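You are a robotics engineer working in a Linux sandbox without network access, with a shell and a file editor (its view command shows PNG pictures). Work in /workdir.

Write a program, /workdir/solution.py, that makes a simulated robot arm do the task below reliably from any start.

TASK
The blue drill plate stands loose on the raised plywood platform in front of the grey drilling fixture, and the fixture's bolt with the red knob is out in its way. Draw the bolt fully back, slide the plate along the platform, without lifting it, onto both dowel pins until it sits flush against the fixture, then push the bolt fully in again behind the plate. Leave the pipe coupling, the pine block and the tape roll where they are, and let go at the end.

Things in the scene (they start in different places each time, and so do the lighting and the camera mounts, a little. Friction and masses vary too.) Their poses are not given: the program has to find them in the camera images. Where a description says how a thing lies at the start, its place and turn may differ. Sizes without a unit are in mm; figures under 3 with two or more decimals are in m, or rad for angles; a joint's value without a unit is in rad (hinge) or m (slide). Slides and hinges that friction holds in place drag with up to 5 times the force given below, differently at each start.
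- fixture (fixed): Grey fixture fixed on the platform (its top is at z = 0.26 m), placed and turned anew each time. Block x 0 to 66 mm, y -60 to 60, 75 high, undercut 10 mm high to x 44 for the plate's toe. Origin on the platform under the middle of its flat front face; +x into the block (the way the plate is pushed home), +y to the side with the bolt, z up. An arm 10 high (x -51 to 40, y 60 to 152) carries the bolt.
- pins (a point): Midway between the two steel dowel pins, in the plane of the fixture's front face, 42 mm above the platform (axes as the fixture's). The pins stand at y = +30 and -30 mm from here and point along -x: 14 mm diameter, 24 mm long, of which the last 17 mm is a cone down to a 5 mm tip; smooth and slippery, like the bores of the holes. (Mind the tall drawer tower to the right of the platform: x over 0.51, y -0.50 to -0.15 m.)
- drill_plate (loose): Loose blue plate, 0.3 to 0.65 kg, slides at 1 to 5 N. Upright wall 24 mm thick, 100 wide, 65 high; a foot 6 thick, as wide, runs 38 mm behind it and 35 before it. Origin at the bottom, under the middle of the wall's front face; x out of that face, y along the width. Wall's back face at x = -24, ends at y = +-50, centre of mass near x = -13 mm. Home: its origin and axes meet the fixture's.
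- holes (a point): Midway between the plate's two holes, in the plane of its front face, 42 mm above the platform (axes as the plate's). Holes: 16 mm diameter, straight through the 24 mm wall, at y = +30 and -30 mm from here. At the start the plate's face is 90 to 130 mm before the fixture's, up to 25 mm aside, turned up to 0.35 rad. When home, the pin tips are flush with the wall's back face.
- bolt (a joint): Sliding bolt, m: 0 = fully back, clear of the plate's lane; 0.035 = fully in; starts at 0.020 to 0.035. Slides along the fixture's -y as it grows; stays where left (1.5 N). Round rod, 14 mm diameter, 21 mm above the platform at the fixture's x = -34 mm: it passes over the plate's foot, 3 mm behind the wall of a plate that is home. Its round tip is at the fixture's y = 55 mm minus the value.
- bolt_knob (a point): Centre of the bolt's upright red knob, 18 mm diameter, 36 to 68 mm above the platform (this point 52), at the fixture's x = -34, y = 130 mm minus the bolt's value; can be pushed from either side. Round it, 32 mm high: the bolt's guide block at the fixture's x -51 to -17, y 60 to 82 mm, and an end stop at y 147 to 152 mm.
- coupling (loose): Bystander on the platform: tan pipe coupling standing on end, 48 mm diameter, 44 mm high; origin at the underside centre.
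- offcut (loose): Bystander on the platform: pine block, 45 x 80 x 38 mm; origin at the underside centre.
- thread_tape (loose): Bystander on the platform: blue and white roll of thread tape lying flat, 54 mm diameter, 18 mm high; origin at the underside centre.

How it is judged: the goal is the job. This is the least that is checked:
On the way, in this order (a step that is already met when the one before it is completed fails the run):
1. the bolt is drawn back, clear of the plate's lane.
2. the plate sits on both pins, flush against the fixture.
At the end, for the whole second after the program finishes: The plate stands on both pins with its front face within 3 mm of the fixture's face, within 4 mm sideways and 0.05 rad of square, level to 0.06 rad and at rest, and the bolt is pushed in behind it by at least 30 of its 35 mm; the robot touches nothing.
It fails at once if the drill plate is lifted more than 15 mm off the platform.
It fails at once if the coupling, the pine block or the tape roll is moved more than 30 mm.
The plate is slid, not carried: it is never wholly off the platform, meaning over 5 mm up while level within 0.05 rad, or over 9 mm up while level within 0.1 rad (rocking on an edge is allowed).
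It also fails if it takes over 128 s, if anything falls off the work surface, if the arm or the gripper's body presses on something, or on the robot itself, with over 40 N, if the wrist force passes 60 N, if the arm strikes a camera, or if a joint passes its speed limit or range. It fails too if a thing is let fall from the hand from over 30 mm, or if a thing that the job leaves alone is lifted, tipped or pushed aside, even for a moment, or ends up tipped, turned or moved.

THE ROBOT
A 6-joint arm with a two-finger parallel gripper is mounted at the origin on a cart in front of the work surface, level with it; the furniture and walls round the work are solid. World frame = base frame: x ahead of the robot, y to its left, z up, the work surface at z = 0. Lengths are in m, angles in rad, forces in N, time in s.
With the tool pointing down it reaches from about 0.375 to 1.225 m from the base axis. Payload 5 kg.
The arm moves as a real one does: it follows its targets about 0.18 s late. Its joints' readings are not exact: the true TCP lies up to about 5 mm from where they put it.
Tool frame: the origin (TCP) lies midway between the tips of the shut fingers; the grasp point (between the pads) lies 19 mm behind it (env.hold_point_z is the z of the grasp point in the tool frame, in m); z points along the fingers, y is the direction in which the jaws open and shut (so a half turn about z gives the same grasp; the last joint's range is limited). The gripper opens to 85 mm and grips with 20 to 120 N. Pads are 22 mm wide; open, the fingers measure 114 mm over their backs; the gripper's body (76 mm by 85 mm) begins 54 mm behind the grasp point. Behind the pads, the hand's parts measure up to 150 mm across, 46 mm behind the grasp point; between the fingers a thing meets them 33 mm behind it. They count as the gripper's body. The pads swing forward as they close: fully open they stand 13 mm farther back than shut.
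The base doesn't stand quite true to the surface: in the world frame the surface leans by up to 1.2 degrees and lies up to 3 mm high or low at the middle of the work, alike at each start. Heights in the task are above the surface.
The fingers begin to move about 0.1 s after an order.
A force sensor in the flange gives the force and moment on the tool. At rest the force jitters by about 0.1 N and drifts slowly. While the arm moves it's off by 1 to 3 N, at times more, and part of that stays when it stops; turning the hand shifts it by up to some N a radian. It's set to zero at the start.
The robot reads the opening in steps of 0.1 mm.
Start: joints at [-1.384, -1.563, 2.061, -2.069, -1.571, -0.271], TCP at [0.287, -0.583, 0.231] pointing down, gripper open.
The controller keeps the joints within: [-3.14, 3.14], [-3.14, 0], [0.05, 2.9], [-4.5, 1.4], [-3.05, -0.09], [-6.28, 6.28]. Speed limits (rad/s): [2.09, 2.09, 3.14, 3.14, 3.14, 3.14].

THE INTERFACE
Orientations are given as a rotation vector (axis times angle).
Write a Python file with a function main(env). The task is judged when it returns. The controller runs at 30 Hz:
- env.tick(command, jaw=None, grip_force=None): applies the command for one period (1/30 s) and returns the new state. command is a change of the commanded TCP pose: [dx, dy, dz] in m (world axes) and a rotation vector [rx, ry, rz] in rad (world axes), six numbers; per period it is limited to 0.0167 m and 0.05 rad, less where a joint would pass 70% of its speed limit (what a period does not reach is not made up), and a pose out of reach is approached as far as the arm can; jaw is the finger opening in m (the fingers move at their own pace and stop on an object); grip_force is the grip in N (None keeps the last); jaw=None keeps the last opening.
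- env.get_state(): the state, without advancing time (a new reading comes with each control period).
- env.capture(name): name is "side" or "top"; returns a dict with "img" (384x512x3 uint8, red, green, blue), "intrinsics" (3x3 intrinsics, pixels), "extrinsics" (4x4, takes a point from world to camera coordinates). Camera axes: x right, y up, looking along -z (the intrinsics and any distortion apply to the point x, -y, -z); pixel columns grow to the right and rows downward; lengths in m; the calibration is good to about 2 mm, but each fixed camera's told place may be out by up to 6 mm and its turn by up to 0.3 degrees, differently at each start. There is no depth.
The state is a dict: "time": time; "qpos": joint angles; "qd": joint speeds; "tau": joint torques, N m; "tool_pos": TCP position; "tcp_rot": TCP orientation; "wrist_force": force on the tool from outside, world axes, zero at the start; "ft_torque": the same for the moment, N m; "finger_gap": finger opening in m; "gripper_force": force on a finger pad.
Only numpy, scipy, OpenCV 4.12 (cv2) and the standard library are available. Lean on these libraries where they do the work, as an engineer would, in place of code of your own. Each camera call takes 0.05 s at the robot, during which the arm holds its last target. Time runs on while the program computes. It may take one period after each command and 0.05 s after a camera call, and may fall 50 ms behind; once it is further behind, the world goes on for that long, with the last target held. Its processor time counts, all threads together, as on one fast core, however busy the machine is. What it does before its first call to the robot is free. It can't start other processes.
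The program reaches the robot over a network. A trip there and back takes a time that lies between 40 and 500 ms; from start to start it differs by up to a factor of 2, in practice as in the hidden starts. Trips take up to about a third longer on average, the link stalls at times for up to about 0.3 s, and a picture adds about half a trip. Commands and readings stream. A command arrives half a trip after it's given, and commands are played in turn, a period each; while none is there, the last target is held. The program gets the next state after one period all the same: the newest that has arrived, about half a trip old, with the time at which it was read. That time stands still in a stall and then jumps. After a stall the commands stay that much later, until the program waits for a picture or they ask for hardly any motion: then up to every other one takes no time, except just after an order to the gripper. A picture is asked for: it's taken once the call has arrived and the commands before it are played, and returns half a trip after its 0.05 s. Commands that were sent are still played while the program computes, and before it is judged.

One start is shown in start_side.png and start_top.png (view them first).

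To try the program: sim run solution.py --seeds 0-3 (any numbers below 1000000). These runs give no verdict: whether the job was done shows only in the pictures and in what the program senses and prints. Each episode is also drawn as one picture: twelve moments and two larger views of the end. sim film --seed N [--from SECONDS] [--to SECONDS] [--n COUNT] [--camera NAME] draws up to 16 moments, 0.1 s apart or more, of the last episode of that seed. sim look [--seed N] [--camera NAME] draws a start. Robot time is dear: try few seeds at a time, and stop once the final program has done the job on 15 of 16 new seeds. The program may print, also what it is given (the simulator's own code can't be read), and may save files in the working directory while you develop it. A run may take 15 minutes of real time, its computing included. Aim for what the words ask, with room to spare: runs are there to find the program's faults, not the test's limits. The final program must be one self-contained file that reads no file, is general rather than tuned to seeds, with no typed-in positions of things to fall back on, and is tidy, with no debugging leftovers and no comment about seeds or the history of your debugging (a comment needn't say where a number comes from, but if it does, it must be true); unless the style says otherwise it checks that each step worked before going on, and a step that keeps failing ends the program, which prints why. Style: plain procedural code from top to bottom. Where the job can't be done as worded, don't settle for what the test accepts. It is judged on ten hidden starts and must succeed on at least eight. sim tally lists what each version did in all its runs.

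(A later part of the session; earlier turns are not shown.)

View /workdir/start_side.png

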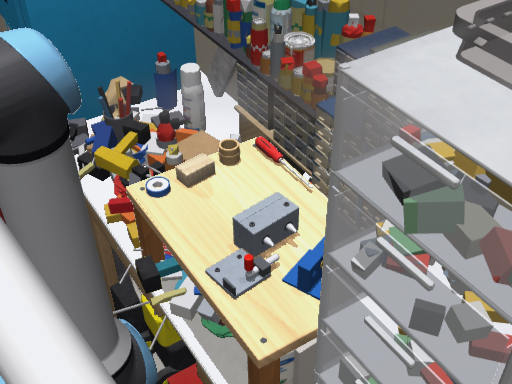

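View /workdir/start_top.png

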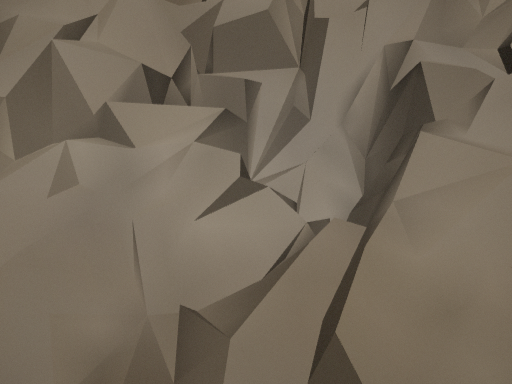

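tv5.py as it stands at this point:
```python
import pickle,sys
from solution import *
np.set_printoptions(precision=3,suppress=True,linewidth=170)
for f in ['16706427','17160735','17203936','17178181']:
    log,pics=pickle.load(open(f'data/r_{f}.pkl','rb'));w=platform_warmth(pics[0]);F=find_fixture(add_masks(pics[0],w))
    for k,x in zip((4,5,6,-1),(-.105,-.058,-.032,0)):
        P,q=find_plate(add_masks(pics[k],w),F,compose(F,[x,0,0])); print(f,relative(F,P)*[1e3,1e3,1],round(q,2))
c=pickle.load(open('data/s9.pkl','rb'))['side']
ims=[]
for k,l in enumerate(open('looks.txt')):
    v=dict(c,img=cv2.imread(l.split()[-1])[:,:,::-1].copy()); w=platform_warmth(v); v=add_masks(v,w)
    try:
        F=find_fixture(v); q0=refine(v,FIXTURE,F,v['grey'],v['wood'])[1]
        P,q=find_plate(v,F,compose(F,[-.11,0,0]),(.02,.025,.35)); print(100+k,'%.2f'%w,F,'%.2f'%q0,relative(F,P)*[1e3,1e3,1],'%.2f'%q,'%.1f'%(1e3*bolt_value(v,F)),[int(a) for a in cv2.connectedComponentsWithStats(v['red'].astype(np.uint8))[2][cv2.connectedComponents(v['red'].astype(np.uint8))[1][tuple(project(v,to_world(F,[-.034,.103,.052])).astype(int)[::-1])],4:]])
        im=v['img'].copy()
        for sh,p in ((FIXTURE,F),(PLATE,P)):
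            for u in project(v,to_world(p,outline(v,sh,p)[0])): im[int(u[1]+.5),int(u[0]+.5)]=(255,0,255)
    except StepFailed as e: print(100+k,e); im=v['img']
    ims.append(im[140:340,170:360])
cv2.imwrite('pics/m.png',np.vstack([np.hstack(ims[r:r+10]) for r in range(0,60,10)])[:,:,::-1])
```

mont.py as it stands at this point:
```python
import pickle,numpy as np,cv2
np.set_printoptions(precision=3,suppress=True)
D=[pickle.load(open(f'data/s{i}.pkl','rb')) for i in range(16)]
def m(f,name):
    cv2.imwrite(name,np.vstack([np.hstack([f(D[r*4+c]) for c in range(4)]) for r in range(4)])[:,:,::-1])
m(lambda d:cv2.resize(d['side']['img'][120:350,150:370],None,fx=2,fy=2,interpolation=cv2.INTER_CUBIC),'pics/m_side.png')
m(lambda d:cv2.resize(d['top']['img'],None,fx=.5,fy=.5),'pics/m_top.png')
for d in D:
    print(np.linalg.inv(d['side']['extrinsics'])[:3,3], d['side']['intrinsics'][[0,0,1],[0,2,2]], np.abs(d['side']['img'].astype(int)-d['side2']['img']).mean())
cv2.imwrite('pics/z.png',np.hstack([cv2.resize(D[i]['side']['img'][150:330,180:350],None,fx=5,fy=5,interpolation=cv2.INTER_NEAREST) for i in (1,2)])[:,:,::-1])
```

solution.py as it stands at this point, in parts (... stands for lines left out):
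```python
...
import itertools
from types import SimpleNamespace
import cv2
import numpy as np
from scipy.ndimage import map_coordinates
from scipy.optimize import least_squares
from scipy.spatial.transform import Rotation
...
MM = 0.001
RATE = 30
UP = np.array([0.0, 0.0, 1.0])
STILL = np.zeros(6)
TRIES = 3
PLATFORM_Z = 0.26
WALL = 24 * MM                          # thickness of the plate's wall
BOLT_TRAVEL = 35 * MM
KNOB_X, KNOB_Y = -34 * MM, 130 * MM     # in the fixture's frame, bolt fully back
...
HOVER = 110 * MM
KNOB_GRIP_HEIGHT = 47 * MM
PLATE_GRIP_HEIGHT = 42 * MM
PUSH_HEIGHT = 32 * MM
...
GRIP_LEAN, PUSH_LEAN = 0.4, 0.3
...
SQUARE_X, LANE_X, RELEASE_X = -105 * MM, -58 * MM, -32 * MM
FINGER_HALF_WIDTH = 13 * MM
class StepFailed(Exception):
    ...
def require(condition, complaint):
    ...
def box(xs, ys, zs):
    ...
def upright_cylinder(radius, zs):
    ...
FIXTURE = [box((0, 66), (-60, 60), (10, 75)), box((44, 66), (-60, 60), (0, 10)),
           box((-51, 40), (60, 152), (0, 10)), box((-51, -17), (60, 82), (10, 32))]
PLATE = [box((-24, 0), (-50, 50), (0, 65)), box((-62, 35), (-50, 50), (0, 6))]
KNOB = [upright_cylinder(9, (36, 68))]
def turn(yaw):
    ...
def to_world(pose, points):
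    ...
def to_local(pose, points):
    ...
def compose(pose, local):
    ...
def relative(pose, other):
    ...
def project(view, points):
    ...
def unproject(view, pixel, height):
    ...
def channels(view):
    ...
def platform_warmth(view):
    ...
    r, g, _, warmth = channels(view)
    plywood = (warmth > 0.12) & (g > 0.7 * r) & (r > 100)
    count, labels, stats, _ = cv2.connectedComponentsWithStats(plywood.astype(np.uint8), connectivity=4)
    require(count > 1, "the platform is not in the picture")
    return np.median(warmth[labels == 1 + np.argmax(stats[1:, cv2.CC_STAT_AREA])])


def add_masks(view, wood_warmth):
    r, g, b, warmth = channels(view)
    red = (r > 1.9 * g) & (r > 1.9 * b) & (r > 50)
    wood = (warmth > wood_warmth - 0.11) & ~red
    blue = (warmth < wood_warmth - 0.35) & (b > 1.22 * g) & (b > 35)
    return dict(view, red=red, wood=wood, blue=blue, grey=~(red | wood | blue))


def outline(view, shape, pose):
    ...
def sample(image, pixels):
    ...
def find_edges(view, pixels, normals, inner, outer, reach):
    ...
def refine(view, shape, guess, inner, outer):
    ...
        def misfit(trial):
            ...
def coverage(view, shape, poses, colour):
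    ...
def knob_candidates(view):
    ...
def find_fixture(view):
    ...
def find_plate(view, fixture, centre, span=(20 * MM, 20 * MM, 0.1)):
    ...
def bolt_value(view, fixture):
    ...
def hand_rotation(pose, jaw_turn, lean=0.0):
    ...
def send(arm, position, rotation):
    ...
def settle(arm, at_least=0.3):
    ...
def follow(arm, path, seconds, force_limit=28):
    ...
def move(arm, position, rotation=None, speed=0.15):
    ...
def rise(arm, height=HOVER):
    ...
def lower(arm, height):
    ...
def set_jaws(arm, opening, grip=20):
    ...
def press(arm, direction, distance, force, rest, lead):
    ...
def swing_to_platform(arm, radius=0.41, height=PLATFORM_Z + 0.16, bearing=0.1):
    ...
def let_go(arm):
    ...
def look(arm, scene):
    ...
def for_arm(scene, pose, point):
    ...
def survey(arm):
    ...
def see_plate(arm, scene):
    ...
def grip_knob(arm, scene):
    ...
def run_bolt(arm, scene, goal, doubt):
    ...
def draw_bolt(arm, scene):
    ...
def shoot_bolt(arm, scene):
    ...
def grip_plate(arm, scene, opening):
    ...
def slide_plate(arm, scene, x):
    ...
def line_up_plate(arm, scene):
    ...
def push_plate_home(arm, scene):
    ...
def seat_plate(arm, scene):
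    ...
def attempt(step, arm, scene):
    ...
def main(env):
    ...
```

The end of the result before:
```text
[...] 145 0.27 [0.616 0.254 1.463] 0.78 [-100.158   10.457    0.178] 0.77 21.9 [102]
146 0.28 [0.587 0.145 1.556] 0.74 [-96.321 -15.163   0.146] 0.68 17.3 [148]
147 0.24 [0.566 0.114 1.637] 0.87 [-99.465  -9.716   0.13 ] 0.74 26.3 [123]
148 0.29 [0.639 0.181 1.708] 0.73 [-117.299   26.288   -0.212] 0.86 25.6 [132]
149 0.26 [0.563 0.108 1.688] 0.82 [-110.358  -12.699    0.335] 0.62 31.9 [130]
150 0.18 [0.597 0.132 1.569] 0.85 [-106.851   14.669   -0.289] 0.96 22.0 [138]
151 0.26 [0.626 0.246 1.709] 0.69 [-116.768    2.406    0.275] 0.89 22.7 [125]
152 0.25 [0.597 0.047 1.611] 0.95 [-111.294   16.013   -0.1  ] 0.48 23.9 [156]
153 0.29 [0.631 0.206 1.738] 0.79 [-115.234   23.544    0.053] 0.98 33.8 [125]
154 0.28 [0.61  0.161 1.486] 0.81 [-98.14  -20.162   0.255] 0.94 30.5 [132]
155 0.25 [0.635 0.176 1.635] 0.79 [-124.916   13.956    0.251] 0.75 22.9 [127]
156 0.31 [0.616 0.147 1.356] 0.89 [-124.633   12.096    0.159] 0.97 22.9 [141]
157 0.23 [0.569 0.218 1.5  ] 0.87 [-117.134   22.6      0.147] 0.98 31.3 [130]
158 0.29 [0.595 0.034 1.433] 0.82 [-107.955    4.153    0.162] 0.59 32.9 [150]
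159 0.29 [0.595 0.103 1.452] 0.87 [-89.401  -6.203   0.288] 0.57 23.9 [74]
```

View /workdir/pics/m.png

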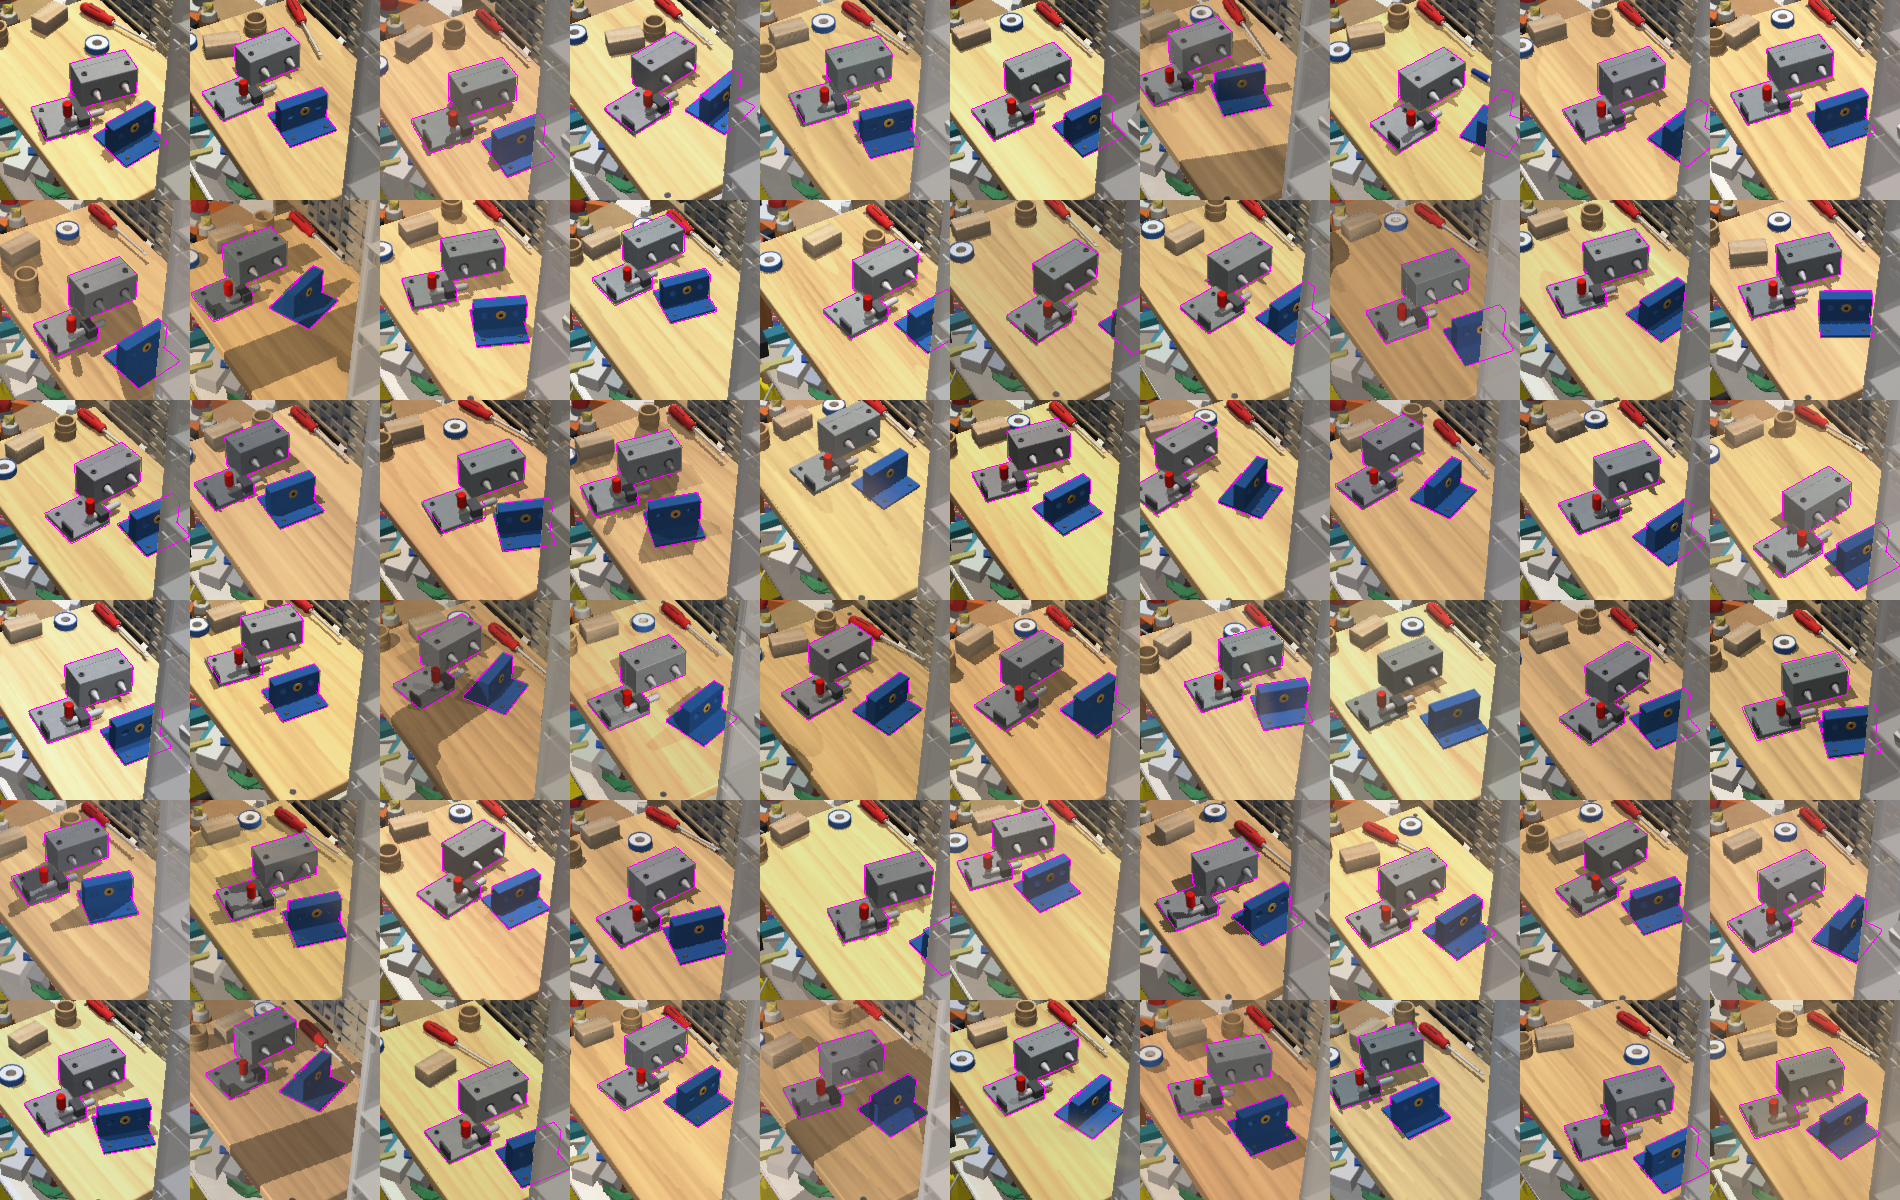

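```bash
cd /workdir; cat > tv6.py <<'E'
from solution import *
L=[l.split()[-1] for l in open('looks.txt')]
rows=[]
for k in (2,15,24,37,45,59,54,30):
    v=dict(img=cv2.imread(L[k])[:,:,::-1].copy()); w=platform_warmth(v); r,g,b,wa=channels(v); v=add_masks(v,w)
    m=np.zeros_like(v['img']); m[v['red']]=(255,0,0); m[v['wood']]=(200,160,80); m[v['blue']]=(0,0,255)
    cm=lambda a:cv2.applyColorMap(np.clip(a,0,255).astype(np.uint8),cv2.COLORMAP_TURBO)[:,:,::-1]
    rows.append(np.vstack([a[140:320,180:350] for a in (v['img'],m,cm((r/g-1)*170),cm((wa-w)*500+200))]))
cv2.imwrite('pics/m.png',cv2.resize(np.hstack(rows),None,fx=1.45,fy=1.45,interpolation=0)[:,:,::-1])
for k in (24,37,59,2):
    i=cv2.imread(L[k])[:,:,::-1].astype(int)[190:280,200:280]; s=i[...,0]/(i[...,1]+1); y,x=np.unravel_index(np.argmax(cv2.blur(s,(7,13))),s.shape); print(k,i[y-8:y+9:2,x].tolist(),i[y,x-5:x+6].tolist())
E
python3 tv6.py
```

View /workdir/pics/m.png

```text
24 [[120, 103, 77], [223, 55, 43], [230, 56, 42], [193, 56, 44], [125, 50, 40], [125, 50, 39], [125, 51, 40], [125, 49, 38], [124, 49, 38]] [[155, 156, 150], [131, 98, 93], [117, 53, 43], [121, 49, 39], [124, 50, 40], [125, 50, 40], [127, 52, 40], [125, 52, 41], [122, 52, 42], [117, 52, 41], [119, 89, 82]]
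37 [[156, 158, 149], [219, 74, 58], [226, 67, 50], [234, 77, 60], [113, 61, 45], [108, 61, 46], [110, 61, 46], [109, 61, 46], [108, 60, 45]] [[142, 129, 119], [108, 69, 55], [105, 61, 46], [110, 61, 46], [110, 61, 46], [113, 61, 45], [112, 61, 46], [110, 60, 46], [106, 61, 46], [103, 60, 45], [138, 127, 117]]
59 [[139, 135, 122], [206, 65, 48], [217, 64, 46], [227, 71, 53], [136, 66, 48], [139, 69, 51], [140, 72, 52], [140, 75, 55], [140, 79, 58]] [[141, 135, 123], [118, 71, 55], [126, 64, 45], [131, 64, 46], [139, 66, 47], [136, 66, 48], [142, 67, 48], [141, 67, 49], [134, 69, 50], [124, 68, 49], [131, 110, 95]]
2 [[94, 88, 81], [194, 65, 53], [210, 61, 50], [222, 72, 60], [135, 57, 46], [114, 55, 43], [115, 55, 44], [114, 55, 44], [115, 55, 44]] [[122, 81, 72], [114, 58, 46], [118, 56, 44], [129, 57, 45], [140, 59, 47], [135, 57, 46], [129, 57, 45], [120, 56, 45], [112, 54, 42], [103, 66, 58], [93, 85, 79]]
```

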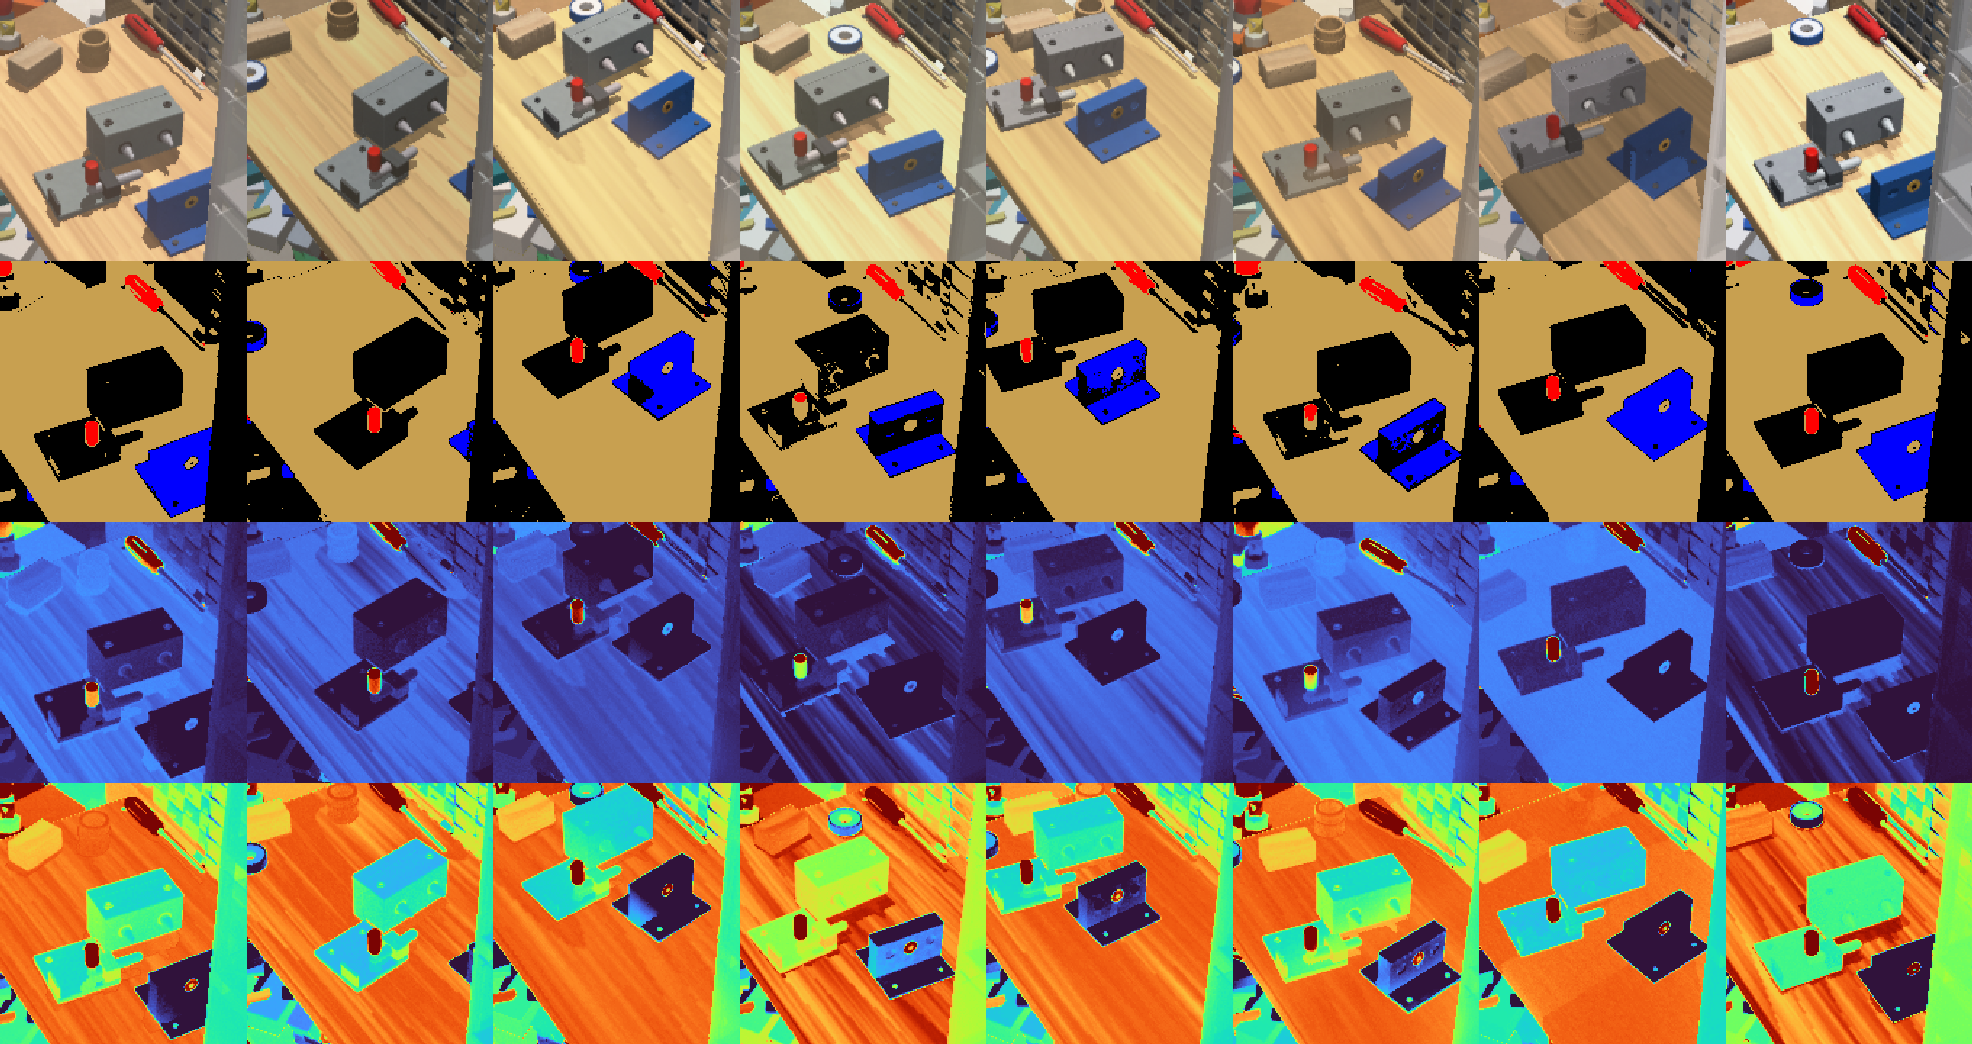

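```bash
cd /workdir; sed -i 's/red = (r > 1.9 \* g) \& (r > 1.9 \* b) \& (r > 50)/red = (r > 1.55 * g) \& (r > 1.55 * b) \& (r > 40)/; s/wood = (warmth > wood_warmth - 0.11)/wood = (warmth > 0.63 * wood_warmth)/; s/blue = (warmth < wood_warmth - 0.35) & (b > 1.22 \* g) & (b > 35)/blue = (warmth < wood_warmth - 0.27) \& (b > 1.18 * g) \& (b > 35)/' solution.py; grep -n -A5 "def add_masks" solution.py
cat > tv7.py <<'E'
import pickle
from solution import *
np.set_printoptions(precision=2,suppress=True,linewidth=190)
c=pickle.load(open('data/s9.pkl','rb'))['side']
V=[(i,pickle.load(open(f'data/s{i}.pkl','rb'))['side']) for i in range(16)]+[(100+k,dict(c,img=cv2.imread(l.split()[-1])[:,:,::-1].copy())) for k,l in enumerate(open('looks.txt'))]
def mask(v,sh,p):
    m=np.zeros((384,512),np.uint8)
    for s in sh: cv2.fillConvexPoly(m,cv2.convexHull(np.int32(project(v,to_world(p,s)).round())),1)
    return cv2.erode(m,np.ones((5,5)))>0
for k,v in V:
    w=platform_warmth(v); v=add_masks(v,w); r,g,b,wa=channels(v)
    try: F=find_fixture(v)
    except StepFailed: print(k,'FAIL',knob_candidates(v)); continue
    q0=refine(v,FIXTURE,F,v['grey'],v['wood'])[1]; P,q=find_plate(v,F,compose(F,[-.11,0,0]),(.02,.025,.35)); bv=bolt_value(v,F)
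    mf=mask(v,FIXTURE[:1],F); mp=mask(v,PLATE,P)&(b>g*1.05); mk=mask(v,KNOB,compose(F,[-.034,.13-bv,0]))
    pc=np.percentile
    print(k,'w%.2f q %.2f %.2f b %.1f'%(w,q0,q,bv*1e3),'fix wa',pc(wa[mf],[5,95]),'b/g %.2f'%pc((b/g)[mf],95),'grey %.2f'%v['grey'][mf].mean(),'| pl wa %.2f b/g %.2f blue %.2f'%(pc(wa[mp],85),pc((b/g)[mp],15),v['blue'][mp].mean()),'| knob %.2f'%pc((r/g)[mk],10),'wood r/g %.2f'%pc((r/g)[cv2.dilate(mask(v,FIXTURE,F).astype(np.uint8),np.ones((15,15)))*v['wood']>0],90))
E
python3 tv7.py
```

```text
122:def add_masks(view, wood_warmth):
123-    r, g, b, warmth = channels(view)
124-    red = (r > 1.55 * g) & (r > 1.55 * b) & (r > 40)
125-    wood = (warmth > 0.63 * wood_warmth) & ~red
126-    blue = (warmth < wood_warmth - 0.27) & (b > 1.18 * g) & (b > 35)
127-    return dict(view, red=red, wood=wood, blue=blue, grey=~(red | wood | blue))
0 w0.26 q 0.82 0.98 b 22.4 fix wa [-0.03 -0.01] b/g 1.03 grey 1.00 | pl wa -0.53 b/g 1.71 blue 0.99 | knob 6.29 wood r/g 1.22
1 w0.29 q 0.91 0.88 b 29.8 fix wa [-0.02  0.01] b/g 1.04 grey 1.00 | pl wa -0.52 b/g 1.65 blue 0.99 | knob 6.94 wood r/g 1.21
2 w0.22 q 0.83 0.64 b 24.4 fix wa [-0.04 -0.01] b/g 1.03 grey 1.00 | pl wa -0.53 b/g 1.74 blue 1.00 | knob 4.11 wood r/g 1.20
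3 w0.28 q 0.89 0.96 b 31.6 fix wa [-0.02  0.01] b/g 1.05 grey 1.00 | pl wa -0.53 b/g 1.71 blue 0.99 | knob 6.27 wood r/g 1.24
4 w0.24 q 0.82 0.87 b 33.6 fix wa [-0.01  0.03] b/g 1.01 grey 1.00 | pl wa -0.23 b/g 1.28 blue 0.99 | knob 2.32 wood r/g 1.20
5 w0.23 q 0.94 0.68 b 21.1 fix wa [0.   0.03] b/g 1.05 grey 1.00 | pl wa -0.55 b/g 1.71 blue 1.00 | knob 7.00 wood r/g 1.24
6 w0.25 q 0.88 0.94 b 29.9 fix wa [-0.05 -0.02] b/g 1.09 grey 1.00 | pl wa -0.57 b/g 1.78 blue 0.99 | knob 7.54 wood r/g 1.25
7 w0.19 q 0.93 0.98 b 32.5 fix wa [-0.01  0.06] b/g 1.01 grey 1.00 | pl wa -0.14 b/g 1.30 blue 0.99 | knob 4.80 wood r/g 1.24
8 w0.25 q 0.92 0.81 b 22.1 fix wa [0.04 0.09] b/g 0.96 grey 1.00 | pl wa -0.11 b/g 1.18 blue 0.81 | knob 2.44 wood r/g 1.24
9 w0.20 q 0.94 0.97 b 20.9 fix wa [-0.01  0.05] b/g 1.04 grey 1.00 | pl wa -0.10 b/g 1.21 blue 0.98 | knob 2.04 wood r/g 1.19
10 w0.29 q 0.82 0.29 b 27.1 fix wa [0.02 0.11] b/g 0.98 grey 1.00 | pl wa -0.18 b/g 1.31 blue 1.00 | knob 2.06 wood r/g 1.25
11 w0.26 q 0.71 0.91 b 34.1 fix wa [-0.02  0.03] b/g 1.01 grey 1.00 | pl wa -0.18 b/g 1.34 blue 0.99 | knob 2.31 wood r/g 1.21
12 w0.23 q 0.86 0.66 b 34.0 fix wa [-0.03 -0.01] b/g 1.07 grey 1.00 | pl wa -0.54 b/g 1.68 blue 0.99 | knob 6.45 wood r/g 1.18
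13 w0.24 q 0.92 0.94 b 34.4 fix wa [-0.04 -0.01] b/g 1.04 grey 1.00 | pl wa -0.54 b/g 1.73 blue 0.99 | knob 6.53 wood r/g 1.26
14 w0.28 q 0.92 0.79 b 26.9 fix wa [-0.01  0.01] b/g 1.01 grey 1.00 | pl wa -0.54 b/g 1.67 blue 0.99 | knob 7.94 wood r/g 1.24
15 w0.26 q 0.90 0.71 b 28.3 fix wa [-0.05  0.01] b/g 1.02 grey 1.00 | pl wa -0.56 b/g 1.70 blue 0.99 | knob 7.38 wood r/g 1.25
100 w0.23 q 0.74 0.87 b 27.3 fix wa [-0.01  0.03] b/g 1.02 grey 1.00 | pl wa -0.53 b/g 1.66 blue 1.00 | knob 6.18 wood r/g 1.25
101 w0.27 q 0.84 0.97 b 33.5 fix wa [-0.03  0.01] b/g 1.03 grey 1.00 | pl wa -0.56 b/g 1.73 blue 1.00 | knob 6.92 wood r/g 1.23
102 w0.25 q 0.88 0.61 b 35.3 fix wa [0.   0.09] b/g 0.98 grey 1.00 | pl wa -0.14 b/g 1.32 blue 0.99 | knob 2.04 wood r/g 1.26
103 w0.21 q 0.61 0.52 b 24.6 fix wa [-0.03  0.04] b/g 1.04 grey 1.00 | pl wa -0.42 b/g 1.65 blue 0.97 | knob 2.92 wood r/g 1.24
104 w0.27 q 0.76 0.88 b 24.7 fix wa [-0.03 -0.01] b/g 1.02 grey 1.00 | pl wa -0.53 b/g 1.72 blue 0.99 | knob 6.20 wood r/g 1.21
105 w0.22 q 0.95 0.59 b 28.3 fix wa [-0.04  0.  ] b/g 1.03 grey 1.00 | pl wa -0.54 b/g 1.74 blue 0.99 | knob 5.96 wood r/g 1.20
106 w0.28 q 0.61 0.96 b 22.3 fix wa [-0.01  0.04] b/g 1.01 grey 1.00 | pl wa -0.20 b/g 1.36 blue 0.99 | knob 6.64 wood r/g 1.25
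107 w0.27 q 0.83 0.36 b 19.2 fix wa [-0.03 -0.01] b/g 1.04 grey 1.00 | pl wa -0.56 b/g 1.74 blue 1.00 | knob 6.96 wood r/g 1.19
108 w0.26 q 0.90 0.47 b 25.7 fix wa [-0.05  0.  ] b/g 1.07 grey 1.00 | pl wa -0.56 b/g 1.72 blue 1.00 | knob 6.65 wood r/g 1.25
109 w0.26 q 0.79 0.86 b 26.9 fix wa [-0.04 -0.01] b/g 1.04 grey 1.00 | pl wa -0.54 b/g 1.72 blue 0.99 | knob 6.00 wood r/g 1.26
110 w0.28 q 0.92 0.63 b 21.5 fix wa [0.01 0.02] b/g 1.00 grey 1.00 | pl wa -0.54 b/g 1.65 blue 0.99 | knob 4.25 wood r/g 1.27
111 w0.33 q 0.95 0.92 b 24.4 fix wa [0.01 0.04] b/g 0.97 grey 1.00 | pl wa -0.51 b/g 1.59 blue 0.99 | knob 7.84 wood r/g 1.30
112 w0.26 q 0.88 0.94 b 23.9 fix wa [-0.01  0.02] b/g 1.00 grey 1.00 | pl wa -0.55 b/g 1.69 blue 0.99 | knob 6.85 wood r/g 1.25
113 w0.23 q 0.79 0.94 b 20.6 fix wa [-0.05 -0.01] b/g 1.04 grey 1.00 | pl wa -0.57 b/g 1.73 blue 0.99 | knob 6.68 wood r/g 1.19
114 w0.25 q 0.84 0.49 b 31.9 fix wa [-0.02  0.02] b/g 1.02 grey 1.00 | pl wa -0.56 b/g 1.68 blue 0.99 | knob 6.13 wood r/g 1.25
115 w0.26 q 0.54 0.22 b 17.6 fix wa [-0.02  0.06] b/g 1.01 grey 1.00 | pl wa -0.11 b/g 1.20 blue 0.88 | knob 2.22 wood r/g 1.21
116 w0.27 q 0.89 0.54 b 23.7 fix wa [-0.02  0.01] b/g 1.01 grey 1.00 | pl wa -0.57 b/g 1.73 blue 0.99 | knob 7.25 wood r/g 1.20
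117 w0.30 q 0.95 0.50 b 21.0 fix wa [-0.01  0.03] b/g 1.00 grey 1.00 | pl wa -0.34 b/g 1.55 blue 0.99 | knob 3.46 wood r/g 1.27
118 w0.24 q 0.71 0.69 b 23.6 fix wa [-0.02 -0.01] b/g 1.03 grey 1.00 | pl wa -0.57 b/g 1.73 blue 0.99 | knob 7.20 wood r/g 1.22
119 w0.24 q 0.87 0.86 b 27.3 fix wa [-0.05 -0.01] b/g 1.06 grey 1.00 | pl wa -0.56 b/g 1.75 blue 0.99 | knob 5.51 wood r/g 1.26
120 w0.25 q 0.92 0.53 b 35.0 fix wa [-0.03  0.02] b/g 1.07 grey 1.00 | pl wa -0.52 b/g 1.69 blue 0.99 | knob 6.98 wood r/g 1.20
121 w0.26 q 0.92 0.97 b 21.7 fix wa [-0.05 -0.01] b/g 1.06 grey 1.00 | pl wa -0.54 b/g 1.68 blue 0.99 | knob 7.00 wood r/g 1.25
122 w0.29 q 0.75 0.64 b 25.8 fix wa [-0.03  0.01] b/g 1.03 grey 1.00 | pl wa -0.56 b/g 1.72 blue 0.99 | knob 7.09 wood r/g 1.30
123 w0.27 q 0.89 0.96 b 31.9 fix wa [-0.03 -0.01] b/g 1.03 grey 1.00 | pl wa -0.53 b/g 1.67 blue 0.99 | knob 5.76 wood r/g 1.25
124 FAIL [array([0.74, 0.9 , 0.31]), array([0.56, 0.73, 0.31]), array([0.53, 0.7 , 0.31]), array([1.11, 0.23, 0.31]), array([0.51, 0.43, 0.31]), array([0.56, 0.2 , 0.31]), array([0.13, 0.41, 0.31]), array([ 0.81, -0.13,  0.31]), array([ 0.64, -0.35,  0.31])]
125 w0.26 q 0.82 0.98 b 24.1 fix wa [0.   0.02] b/g 1.02 grey 1.00 | pl wa -0.55 b/g 1.68 blue 0.99 | knob 7.33 wood r/g 1.25
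126 w0.25 q 0.81 0.94 b 27.9 fix wa [-0.01  0.01] b/g 1.03 grey 1.00 | pl wa -0.56 b/g 1.66 blue 0.99 | knob 7.34 wood r/g 1.21
127 w0.27 q 0.90 0.90 b 23.2 fix wa [-0.03 -0.02] b/g 1.07 grey 1.00 | pl wa -0.58 b/g 1.75 blue 0.99 | knob 7.59 wood r/g 1.24
128 w0.25 q 0.94 0.58 b 25.9 fix wa [-0.05 -0.02] b/g 1.05 grey 1.00 | pl wa -0.54 b/g 1.71 blue 0.99 | knob 5.71 wood r/g 1.20
129 w0.26 q 0.92 0.56 b 33.4 fix wa [-0.    0.06] b/g 1.00 grey 1.00 | pl wa -0.24 b/g 1.40 blue 0.99 | knob 2.60 wood r/g 1.21
130 w0.17 q 0.87 0.62 b 31.6 fix wa [-0.04 -0.03] b/g 1.06 grey 1.00 | pl wa -0.57 b/g 1.73 blue 0.99 | knob 6.18 wood r/g 1.22
131 w0.27 q 0.73 0.97 b 22.4 fix wa [-0.01  0.01] b/g 1.01 grey 1.00 | pl wa -0.54 b/g 1.71 blue 0.99 | knob 6.93 wood r/g 1.25
132 w0.30 q 0.70 0.98 b 31.8 fix wa [0.02 0.04] b/g 0.98 grey 0.99 | pl wa -0.32 b/g 1.49 blue 0.99 | knob 3.37 wood r/g 1.28
133 w0.27 q 0.97 0.84 b 27.9 fix wa [-0.01  0.01] b/g 1.01 grey 1.00 | pl wa -0.58 b/g 1.74 blue 0.99 | knob 8.89 wood r/g 1.26
134 w0.31 q 0.86 0.98 b 22.6 fix wa [0.01 0.03] b/g 1.02 grey 1.00 | pl wa -0.55 b/g 1.64 blue 1.00 | knob 8.11 wood r/g 1.25
135 w0.31 q 0.90 0.66 b 33.9 fix wa [-0.01  0.02] b/g 1.02 grey 0.99 | pl wa -0.52 b/g 1.62 blue 1.00 | knob 5.90 wood r/g 1.28
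136 w0.24 q 0.76 0.62 b 23.0 fix wa [-0.03  0.04] b/g 1.00 grey 1.00 | pl wa -0.13 b/g 1.26 blue 0.92 | knob 7.18 wood r/g 1.21
137 w0.19 q 0.93 0.78 b 21.3 fix wa [0.02 0.09] b/g 0.95 grey 1.00 | pl wa -0.11 b/g 1.16 blue 0.71 | knob 1.71 wood r/g 1.23
138 w0.27 q 0.95 0.62 b 21.9 fix wa [-0.03 -0.01] b/g 1.05 grey 1.00 | pl wa -0.54 b/g 1.63 blue 0.99 | knob 7.07 wood r/g 1.25
139 w0.27 q 0.88 0.62 b 33.8 fix wa [-0.03  0.  ] b/g 1.02 grey 1.00 | pl wa -0.55 b/g 1.70 blue 1.00 | knob 6.92 wood r/g 1.21
140 w0.25 q 0.83 0.95 b 21.0 fix wa [-0.04 -0.02] b/g 1.07 grey 1.00 | pl wa -0.55 b/g 1.72 blue 0.99 | knob 6.86 wood r/g 1.24
141 w0.30 q 0.76 0.94 b 25.0 fix wa [0.01 0.09] b/g 1.00 grey 1.00 | pl wa -0.32 b/g 1.49 blue 1.00 | knob 6.49 wood r/g 1.20
142 w0.24 q 0.63 0.94 b 22.0 fix wa [0.02 0.09] b/g 0.98 grey 1.00 | pl wa -0.14 b/g 1.31 blue 0.99 | knob 2.17 wood r/g 1.28
143 w0.28 q 0.92 0.89 b 27.0 fix wa [-0.02  0.  ] b/g 1.06 grey 1.00 | pl wa -0.54 b/g 1.73 blue 0.99 | knob 6.90 wood r/g 1.25
144 w0.22 q 0.81 0.24 b 24.4 fix wa [-0.02  0.01] b/g 1.03 grey 1.00 | pl wa -0.57 b/g 1.66 blue 1.00 | knob 5.46 wood r/g 1.24
145 w0.27 q 0.78 0.85 b 21.9 fix wa [0.02 0.07] b/g 0.99 grey 1.00 | pl wa -0.10 b/g 1.20 blue 0.94 | knob 2.00 wood r/g 1.22
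146 w0.28 q 0.75 0.67 b 17.3 fix wa [-0.03  0.  ] b/g 1.04 grey 1.00 | pl wa -0.53 b/g 1.70 blue 1.00 | knob 6.73 wood r/g 1.26
147 w0.24 q 0.88 0.76 b 26.3 fix wa [0.02 0.1 ] b/g 0.98 grey 1.00 | pl wa -0.10 b/g 1.23 blue 0.91 | knob 2.12 wood r/g 1.21
148 w0.29 q 0.73 0.86 b 25.7 fix wa [0.01 0.06] b/g 0.98 grey 1.00 | pl wa -0.21 b/g 1.38 blue 0.99 | knob 2.67 wood r/g 1.25
149 w0.26 q 0.82 0.61 b 31.9 fix wa [0.   0.05] b/g 1.02 grey 1.00 | pl wa -0.30 b/g 1.48 blue 0.99 | knob 2.80 wood r/g 1.25
150 w0.18 q 0.86 0.96 b 22.0 fix wa [-0.04 -0.02] b/g 1.07 grey 1.00 | pl wa -0.58 b/g 1.75 blue 0.99 | knob 6.72 wood r/g 1.20
151 w0.26 q 0.67 0.88 b 22.7 fix wa [-0.01  0.02] b/g 1.00 grey 1.00 | pl wa -0.20 b/g 1.33 blue 0.99 | knob 2.74 wood r/g 1.26
152 w0.25 q 0.95 0.48 b 23.9 fix wa [0.01 0.02] b/g 0.99 grey 1.00 | pl wa -0.57 b/g 1.68 blue 1.00 | knob 7.93 wood r/g 1.20
153 w0.29 q 0.79 0.98 b 33.7 fix wa [-0.02  0.02] b/g 1.01 grey 0.99 | pl wa -0.53 b/g 1.62 blue 0.99 | knob 7.95 wood r/g 1.27
154 w0.28 q 0.81 0.94 b 30.6 fix wa [0.01 0.02] b/g 1.02 grey 1.00 | pl wa -0.31 b/g 1.52 blue 1.00 | knob 3.01 wood r/g 1.25
155 w0.25 q 0.79 0.74 b 22.9 fix wa [-0.05 -0.01] b/g 1.05 grey 1.00 | pl wa -0.30 b/g 1.43 blue 0.97 | knob 6.81 wood r/g 1.20
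156 w0.31 q 0.89 0.97 b 22.9 fix wa [0.   0.02] b/g 1.00 grey 1.00 | pl wa -0.53 b/g 1.70 blue 0.99 | knob 7.74 wood r/g 1.32
157 w0.23 q 0.76 0.98 b 31.3 fix wa [-0.07 -0.05] b/g 1.06 grey 1.00 | pl wa -0.60 b/g 1.83 blue 0.99 | knob 5.45 wood r/g 1.17
158 w0.29 q 0.82 0.59 b 33.1 fix wa [-0.05 -0.01] b/g 1.06 grey 1.00 | pl wa -0.56 b/g 1.73 blue 0.99 | knob 6.95 wood r/g 1.25
159 w0.29 q 0.87 0.66 b 24.5 fix wa [0.05 0.15] b/g 0.92 grey 1.00 | pl wa -0.05 b/g 1.15 blue 0.79 | knob 1.77 wood r/g 1.25
```

```bash
cd /workdir; sed -i 's/(r > 1.55 \* g) \& (r > 1.55 \* b)/(r > 1.5 * g) \& (r > 1.5 * b)/; s/(b > 1.18 \* g)/(b > 1.13 * g)/' solution.py; python3 tv7.py | awk '{print $1,$4,$5,$7}' | paste - - - -; cat solution.py wrap.txt > dev.py; sim run dev.py --seeds 4,124,137,115,144,159
```

```text
0 0.82 0.98 22.4	1 0.91 0.88 29.8	2 0.83 0.64 24.4	3 0.89 0.96 31.8
4 0.82 0.88 33.6	5 0.94 0.69 21.1	6 0.87 0.95 29.9	7 0.93 0.98 32.5
8 0.92 0.86 22.1	9 0.94 0.98 21.0	10 0.82 0.29 27.1	11 0.71 0.91 34.1
12 0.86 0.66 34.0	13 0.92 0.94 34.4	14 0.92 0.79 26.9	15 0.90 0.71 28.3
100 0.74 0.88 27.3	101 0.84 0.97 33.5	102 0.88 0.61 35.3	103 0.61 0.52 24.7
104 0.76 0.88 24.7	105 0.95 0.59 28.3	106 0.61 0.96 22.3	107 0.83 0.36 19.2
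108 0.90 0.47 25.7	109 0.79 0.86 26.9	110 0.92 0.63 21.5	111 0.95 0.92 24.4
112 0.88 0.94 23.9	113 0.78 0.95 20.6	114 0.84 0.49 31.7	115 0.54 0.23 17.7
116 0.89 0.54 23.7	117 0.95 0.50 21.0	118 0.71 0.69 23.6	119 0.87 0.86 27.3
120 0.92 0.53 35.0	121 0.92 0.97 21.6	122 0.75 0.64 25.8	123 0.89 0.96 31.9
124 0.9 , array([0.56,	125 0.82 0.98 24.0	126 0.81 0.94 27.9	127 0.89 0.91 23.2
128 0.94 0.58 25.9	129 0.92 0.56 33.3	130 0.87 0.62 31.6	131 0.73 0.97 22.3
132 0.70 0.98 31.8	133 0.97 0.84 27.9	134 0.86 0.98 22.6	135 0.90 0.66 33.9
136 0.76 0.63 23.0	137 0.93 0.86 21.3	138 0.95 0.62 21.9	139 0.88 0.62 33.8
140 0.83 0.95 21.0	141 0.76 0.94 24.9	142 0.63 0.94 21.9	143 0.92 0.89 27.0
144 0.81 0.24 24.4	145 0.78 0.95 21.8	146 0.74 0.67 17.2	147 0.88 0.78 26.3
148 0.73 0.87 25.7	149 0.82 0.62 31.9	150 0.86 0.96 22.0	151 0.67 0.88 22.6
152 0.95 0.48 23.9	153 0.79 0.98 33.7	154 0.81 0.94 30.6	155 0.79 0.76 22.9
156 0.89 0.97 22.9	157 0.76 0.98 31.3	158 0.82 0.59 33.1	159 0.87 0.75 24.5
seed 4: ran (81.28 s, 0.41 s of it while the program computed)
  peaks (forces smoothed over 0.04 s; joint_speed as a share of its limit): {'wrist_N': 29.89, 'joint_speed': 0.34}
  printed:
    [0.6252 0.2361 1.3873] [-0.1071 -0.0057 -0.2378]
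    bolt at 0.9 mm
      t=35.9 True [-118.2499   -4.2154   -0.2581] hand [-4.9656 -4.9841] off [ 0.     -3.1698]
      t=38.4 True [-104.3454    1.3774   -0.001 ] hand [-5.6136 -6.3674] off [ 0.     -3.1698]
      t=41.1 True [-57.8129  -0.5194  -0.0038] hand [-5.7783 -5.87  ] off [ 0.     -3.1698]
      t=43.3 True [-31.9489  -0.1474   0.0056] hand [-5.8613 -5.6899] off [ 5.7595 -3.1698]
      t=66.0 True [-0.9362 -0.9615 -0.0099] hand [-28.3938 110.0163] off [ 5.7595 -3.1698]
    plate home (x -0.9 mm, y -1.0 mm, turn -0.010 rad)
    bolt at 35.4 mm
    done: the plate is on its pins and bolted in
    data/r_18199224.pkl
seed 124: ran (86.12 s, 0.75 s of it while the program computed)
  peaks (forces smoothed over 0.04 s; joint_speed as a share of its limit): {'wrist_N': 26.77, 'joint_speed': 0.34}
  printed:
    [0.6297 0.2182 1.677 ] [-0.1046  0.0226  0.0528]
    bolt at 1.3 mm
      t=35.7 True [-111.8056   21.5467    0.0287] hand [ -9.957  -11.2467] off [ 0.    -8.718]
      t=38.1 True [-105.5818   -0.2102    0.001 ] hand [ -9.3864 -11.027 ] off [ 0.    -8.718]
      t=41.2 True [-58.3083  -0.626   -0.0012] hand [ -9.0658 -10.4117] off [ 0.    -8.718]
      t=43.6 True [-32.2309  -0.325    0.0002] hand [ -8.8373 -10.0846] off [ 2.5196 -8.718 ]
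      t=69.1 True [-0.7567 -0.3173 -0.0086] hand [-31.6154 103.832 ] off [ 2.5196 -8.718 ]
    plate home (x -0.8 mm, y -0.3 mm, turn -0.009 rad)
    bolt at 35.9 mm
    done: the plate is on its pins and bolted in
    data/r_18201050.pkl
seed 137: ran (91.23 s, 0.71 s of it while the program computed)
  peaks (forces smoothed over 0.04 s; joint_speed as a share of its limit): {'wrist_N': 29.47, 'joint_speed': 0.34}
  printed:
    [0.5821 0.1502 1.6266] [-0.1125 -0.0006 -0.114 ]
    bolt at 0.4 mm
      t=41.9 True [-122.4019   -0.4425   -0.1308] hand [-6.9448 -3.3642] off [ 0.     -1.1832]
      t=44.1 True [-104.9394    0.5095   -0.0034] hand [-6.9921 -3.8975] off [ 0.     -1.1832]
      t=47.1 True [-57.8649  -0.7439  -0.002 ] hand [-7.1208 -3.1681] off [ 0.     -1.1832]
      t=49.3 True [-31.8578  -0.2118   0.002 ] hand [-7.2689 -2.9418] off [ 4.2614 -1.1832]
      t=74.7 True [-0.8635 -0.8034 -0.0123] hand [-30.2562 111.7555] off [ 4.2614 -1.1832]
    plate home (x -0.9 mm, y -0.8 mm, turn -0.012 rad)
    bolt at 35.7 mm
    done: the plate is on its pins and bolted in
    data/r_18206005.pkl
seed 115: ran (84.97 s, 0.9 s of it while the program computed)
  peaks (forces smoothed over 0.04 s; joint_speed as a share of its limit): {'wrist_N': 27.59, 'joint_speed': 0.33}
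  printed:
    [0.6199 0.07   1.7097] [-0.1317 -0.0179 -0.0831]
    bolt at 0.0 mm
      t=36.7 False [-136.6853  -17.4583   -0.0831] hand [-12.1923  -0.6899] off [0.     2.3181]
      t=39.2 True [-113.3183   -1.9301   -0.0205] hand [-3.8987  1.1605] off [0.     2.3181]
      t=42.3 True [-57.503   -0.1819   0.0084] hand [-4.3843  1.3792] off [0.     2.3181]
      t=44.6 True [-32.1593  -0.7412  -0.0032] hand [-4.2318  2.1069] off [6.7185 2.3181]
      t=69.4 True [-0.3776 -0.9047 -0.001 ] hand [-27.0183 115.6962] off [6.7185 2.3181]
    plate home (x -0.4 mm, y -0.9 mm, turn -0.001 rad)
    bolt at 35.0 mm
    done: the plate is on its pins and bolted in
    data/r_18206103.pkl
seed 144: ran (88.58 s, 0.49 s of it while the program computed)
  peaks (forces smoothed over 0.04 s; joint_speed as a share of its limit): {'wrist_N': 34.58, 'joint_speed': 0.36}
  printed:
    [0.6408 0.0532 1.3927] [-0.1194 -0.0212  0.2191]
    bolt at 0.5 mm
    seat_plate: the hand ran into something
      t=40.8 False [-124.3056  -22.3284    0.2191] hand [-11.5046  -0.7757] off [0.     2.2788]
      t=43.4 True [-108.2017   -1.9409   -0.0114] hand [-8.3156  1.0709] off [0.     2.2788]
      t=46.3 True [-57.9662  -0.7139  -0.003 ] hand [-8.3547  1.7599] off [0.     2.2788]
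      t=48.5 True [-31.9344  -0.2717   0.0034] hand [-8.4134  2.06  ] off [3.1038 2.2788]
      t=72.7 True [-0.7445 -1.5801 -0.01  ] hand [-31.316 116.051] off [3.1038 2.2788]
    plate home (x -0.7 mm, y -1.6 mm, turn -0.010 rad)
    bolt at 35.5 mm
    done: the plate is on its pins and bolted in
    data/r_18403006.pkl
seed 159: ran (81.16 s, 0.47 s of it while the program computed)
  peaks (forces smoothed over 0.04 s; joint_speed as a share of its limit): {'wrist_N': 27.22, 'joint_speed': 0.36}
  printed:
    [0.5859 0.1313 1.474 ] [-0.0911 -0.0063  0.2849]
    bolt at 0.9 mm
      t=33.7 True [-97.7855  -8.7789   0.2676] hand [-10.918   -6.5084] off [ 0.     -3.9921]
      t=36.4 True [-106.1696   -0.3878   -0.0023] hand [-9.7346 -6.1426] off [ 0.     -3.9921]
      t=39.4 True [-57.9299  -0.6908   0.0004] hand [-9.8067 -5.4481] off [ 0.     -3.9921]
      t=41.7 True [-31.7985  -0.2185  -0.0011] hand [-10.0024  -5.2405] off [ 1.7709 -3.9921]
      t=65.5 True [-0.2018 -1.0137 -0.0065] hand [-32.7402 109.3107] off [ 1.7709 -3.9921]
    plate home (x -0.2 mm, y -1.0 mm, turn -0.007 rad)
    bolt at 35.8 mm
    done: the plate is on its pins and bolted in
    data/r_18375521.pkl
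seed 4 drawn, picture: /workdir/pics/film_28_4.png
seed 115 drawn, picture: /workdir/pics/film_28_115.png
seed 124 drawn, picture: /workdir/pics/film_28_124.png
seed 137 drawn, picture: /workdir/pics/film_28_137.png
seed 144 drawn, picture: /workdir/pics/film_28_144.png
seed 159 drawn, picture: /workdir/pics/film_28_159.png
6 run
```

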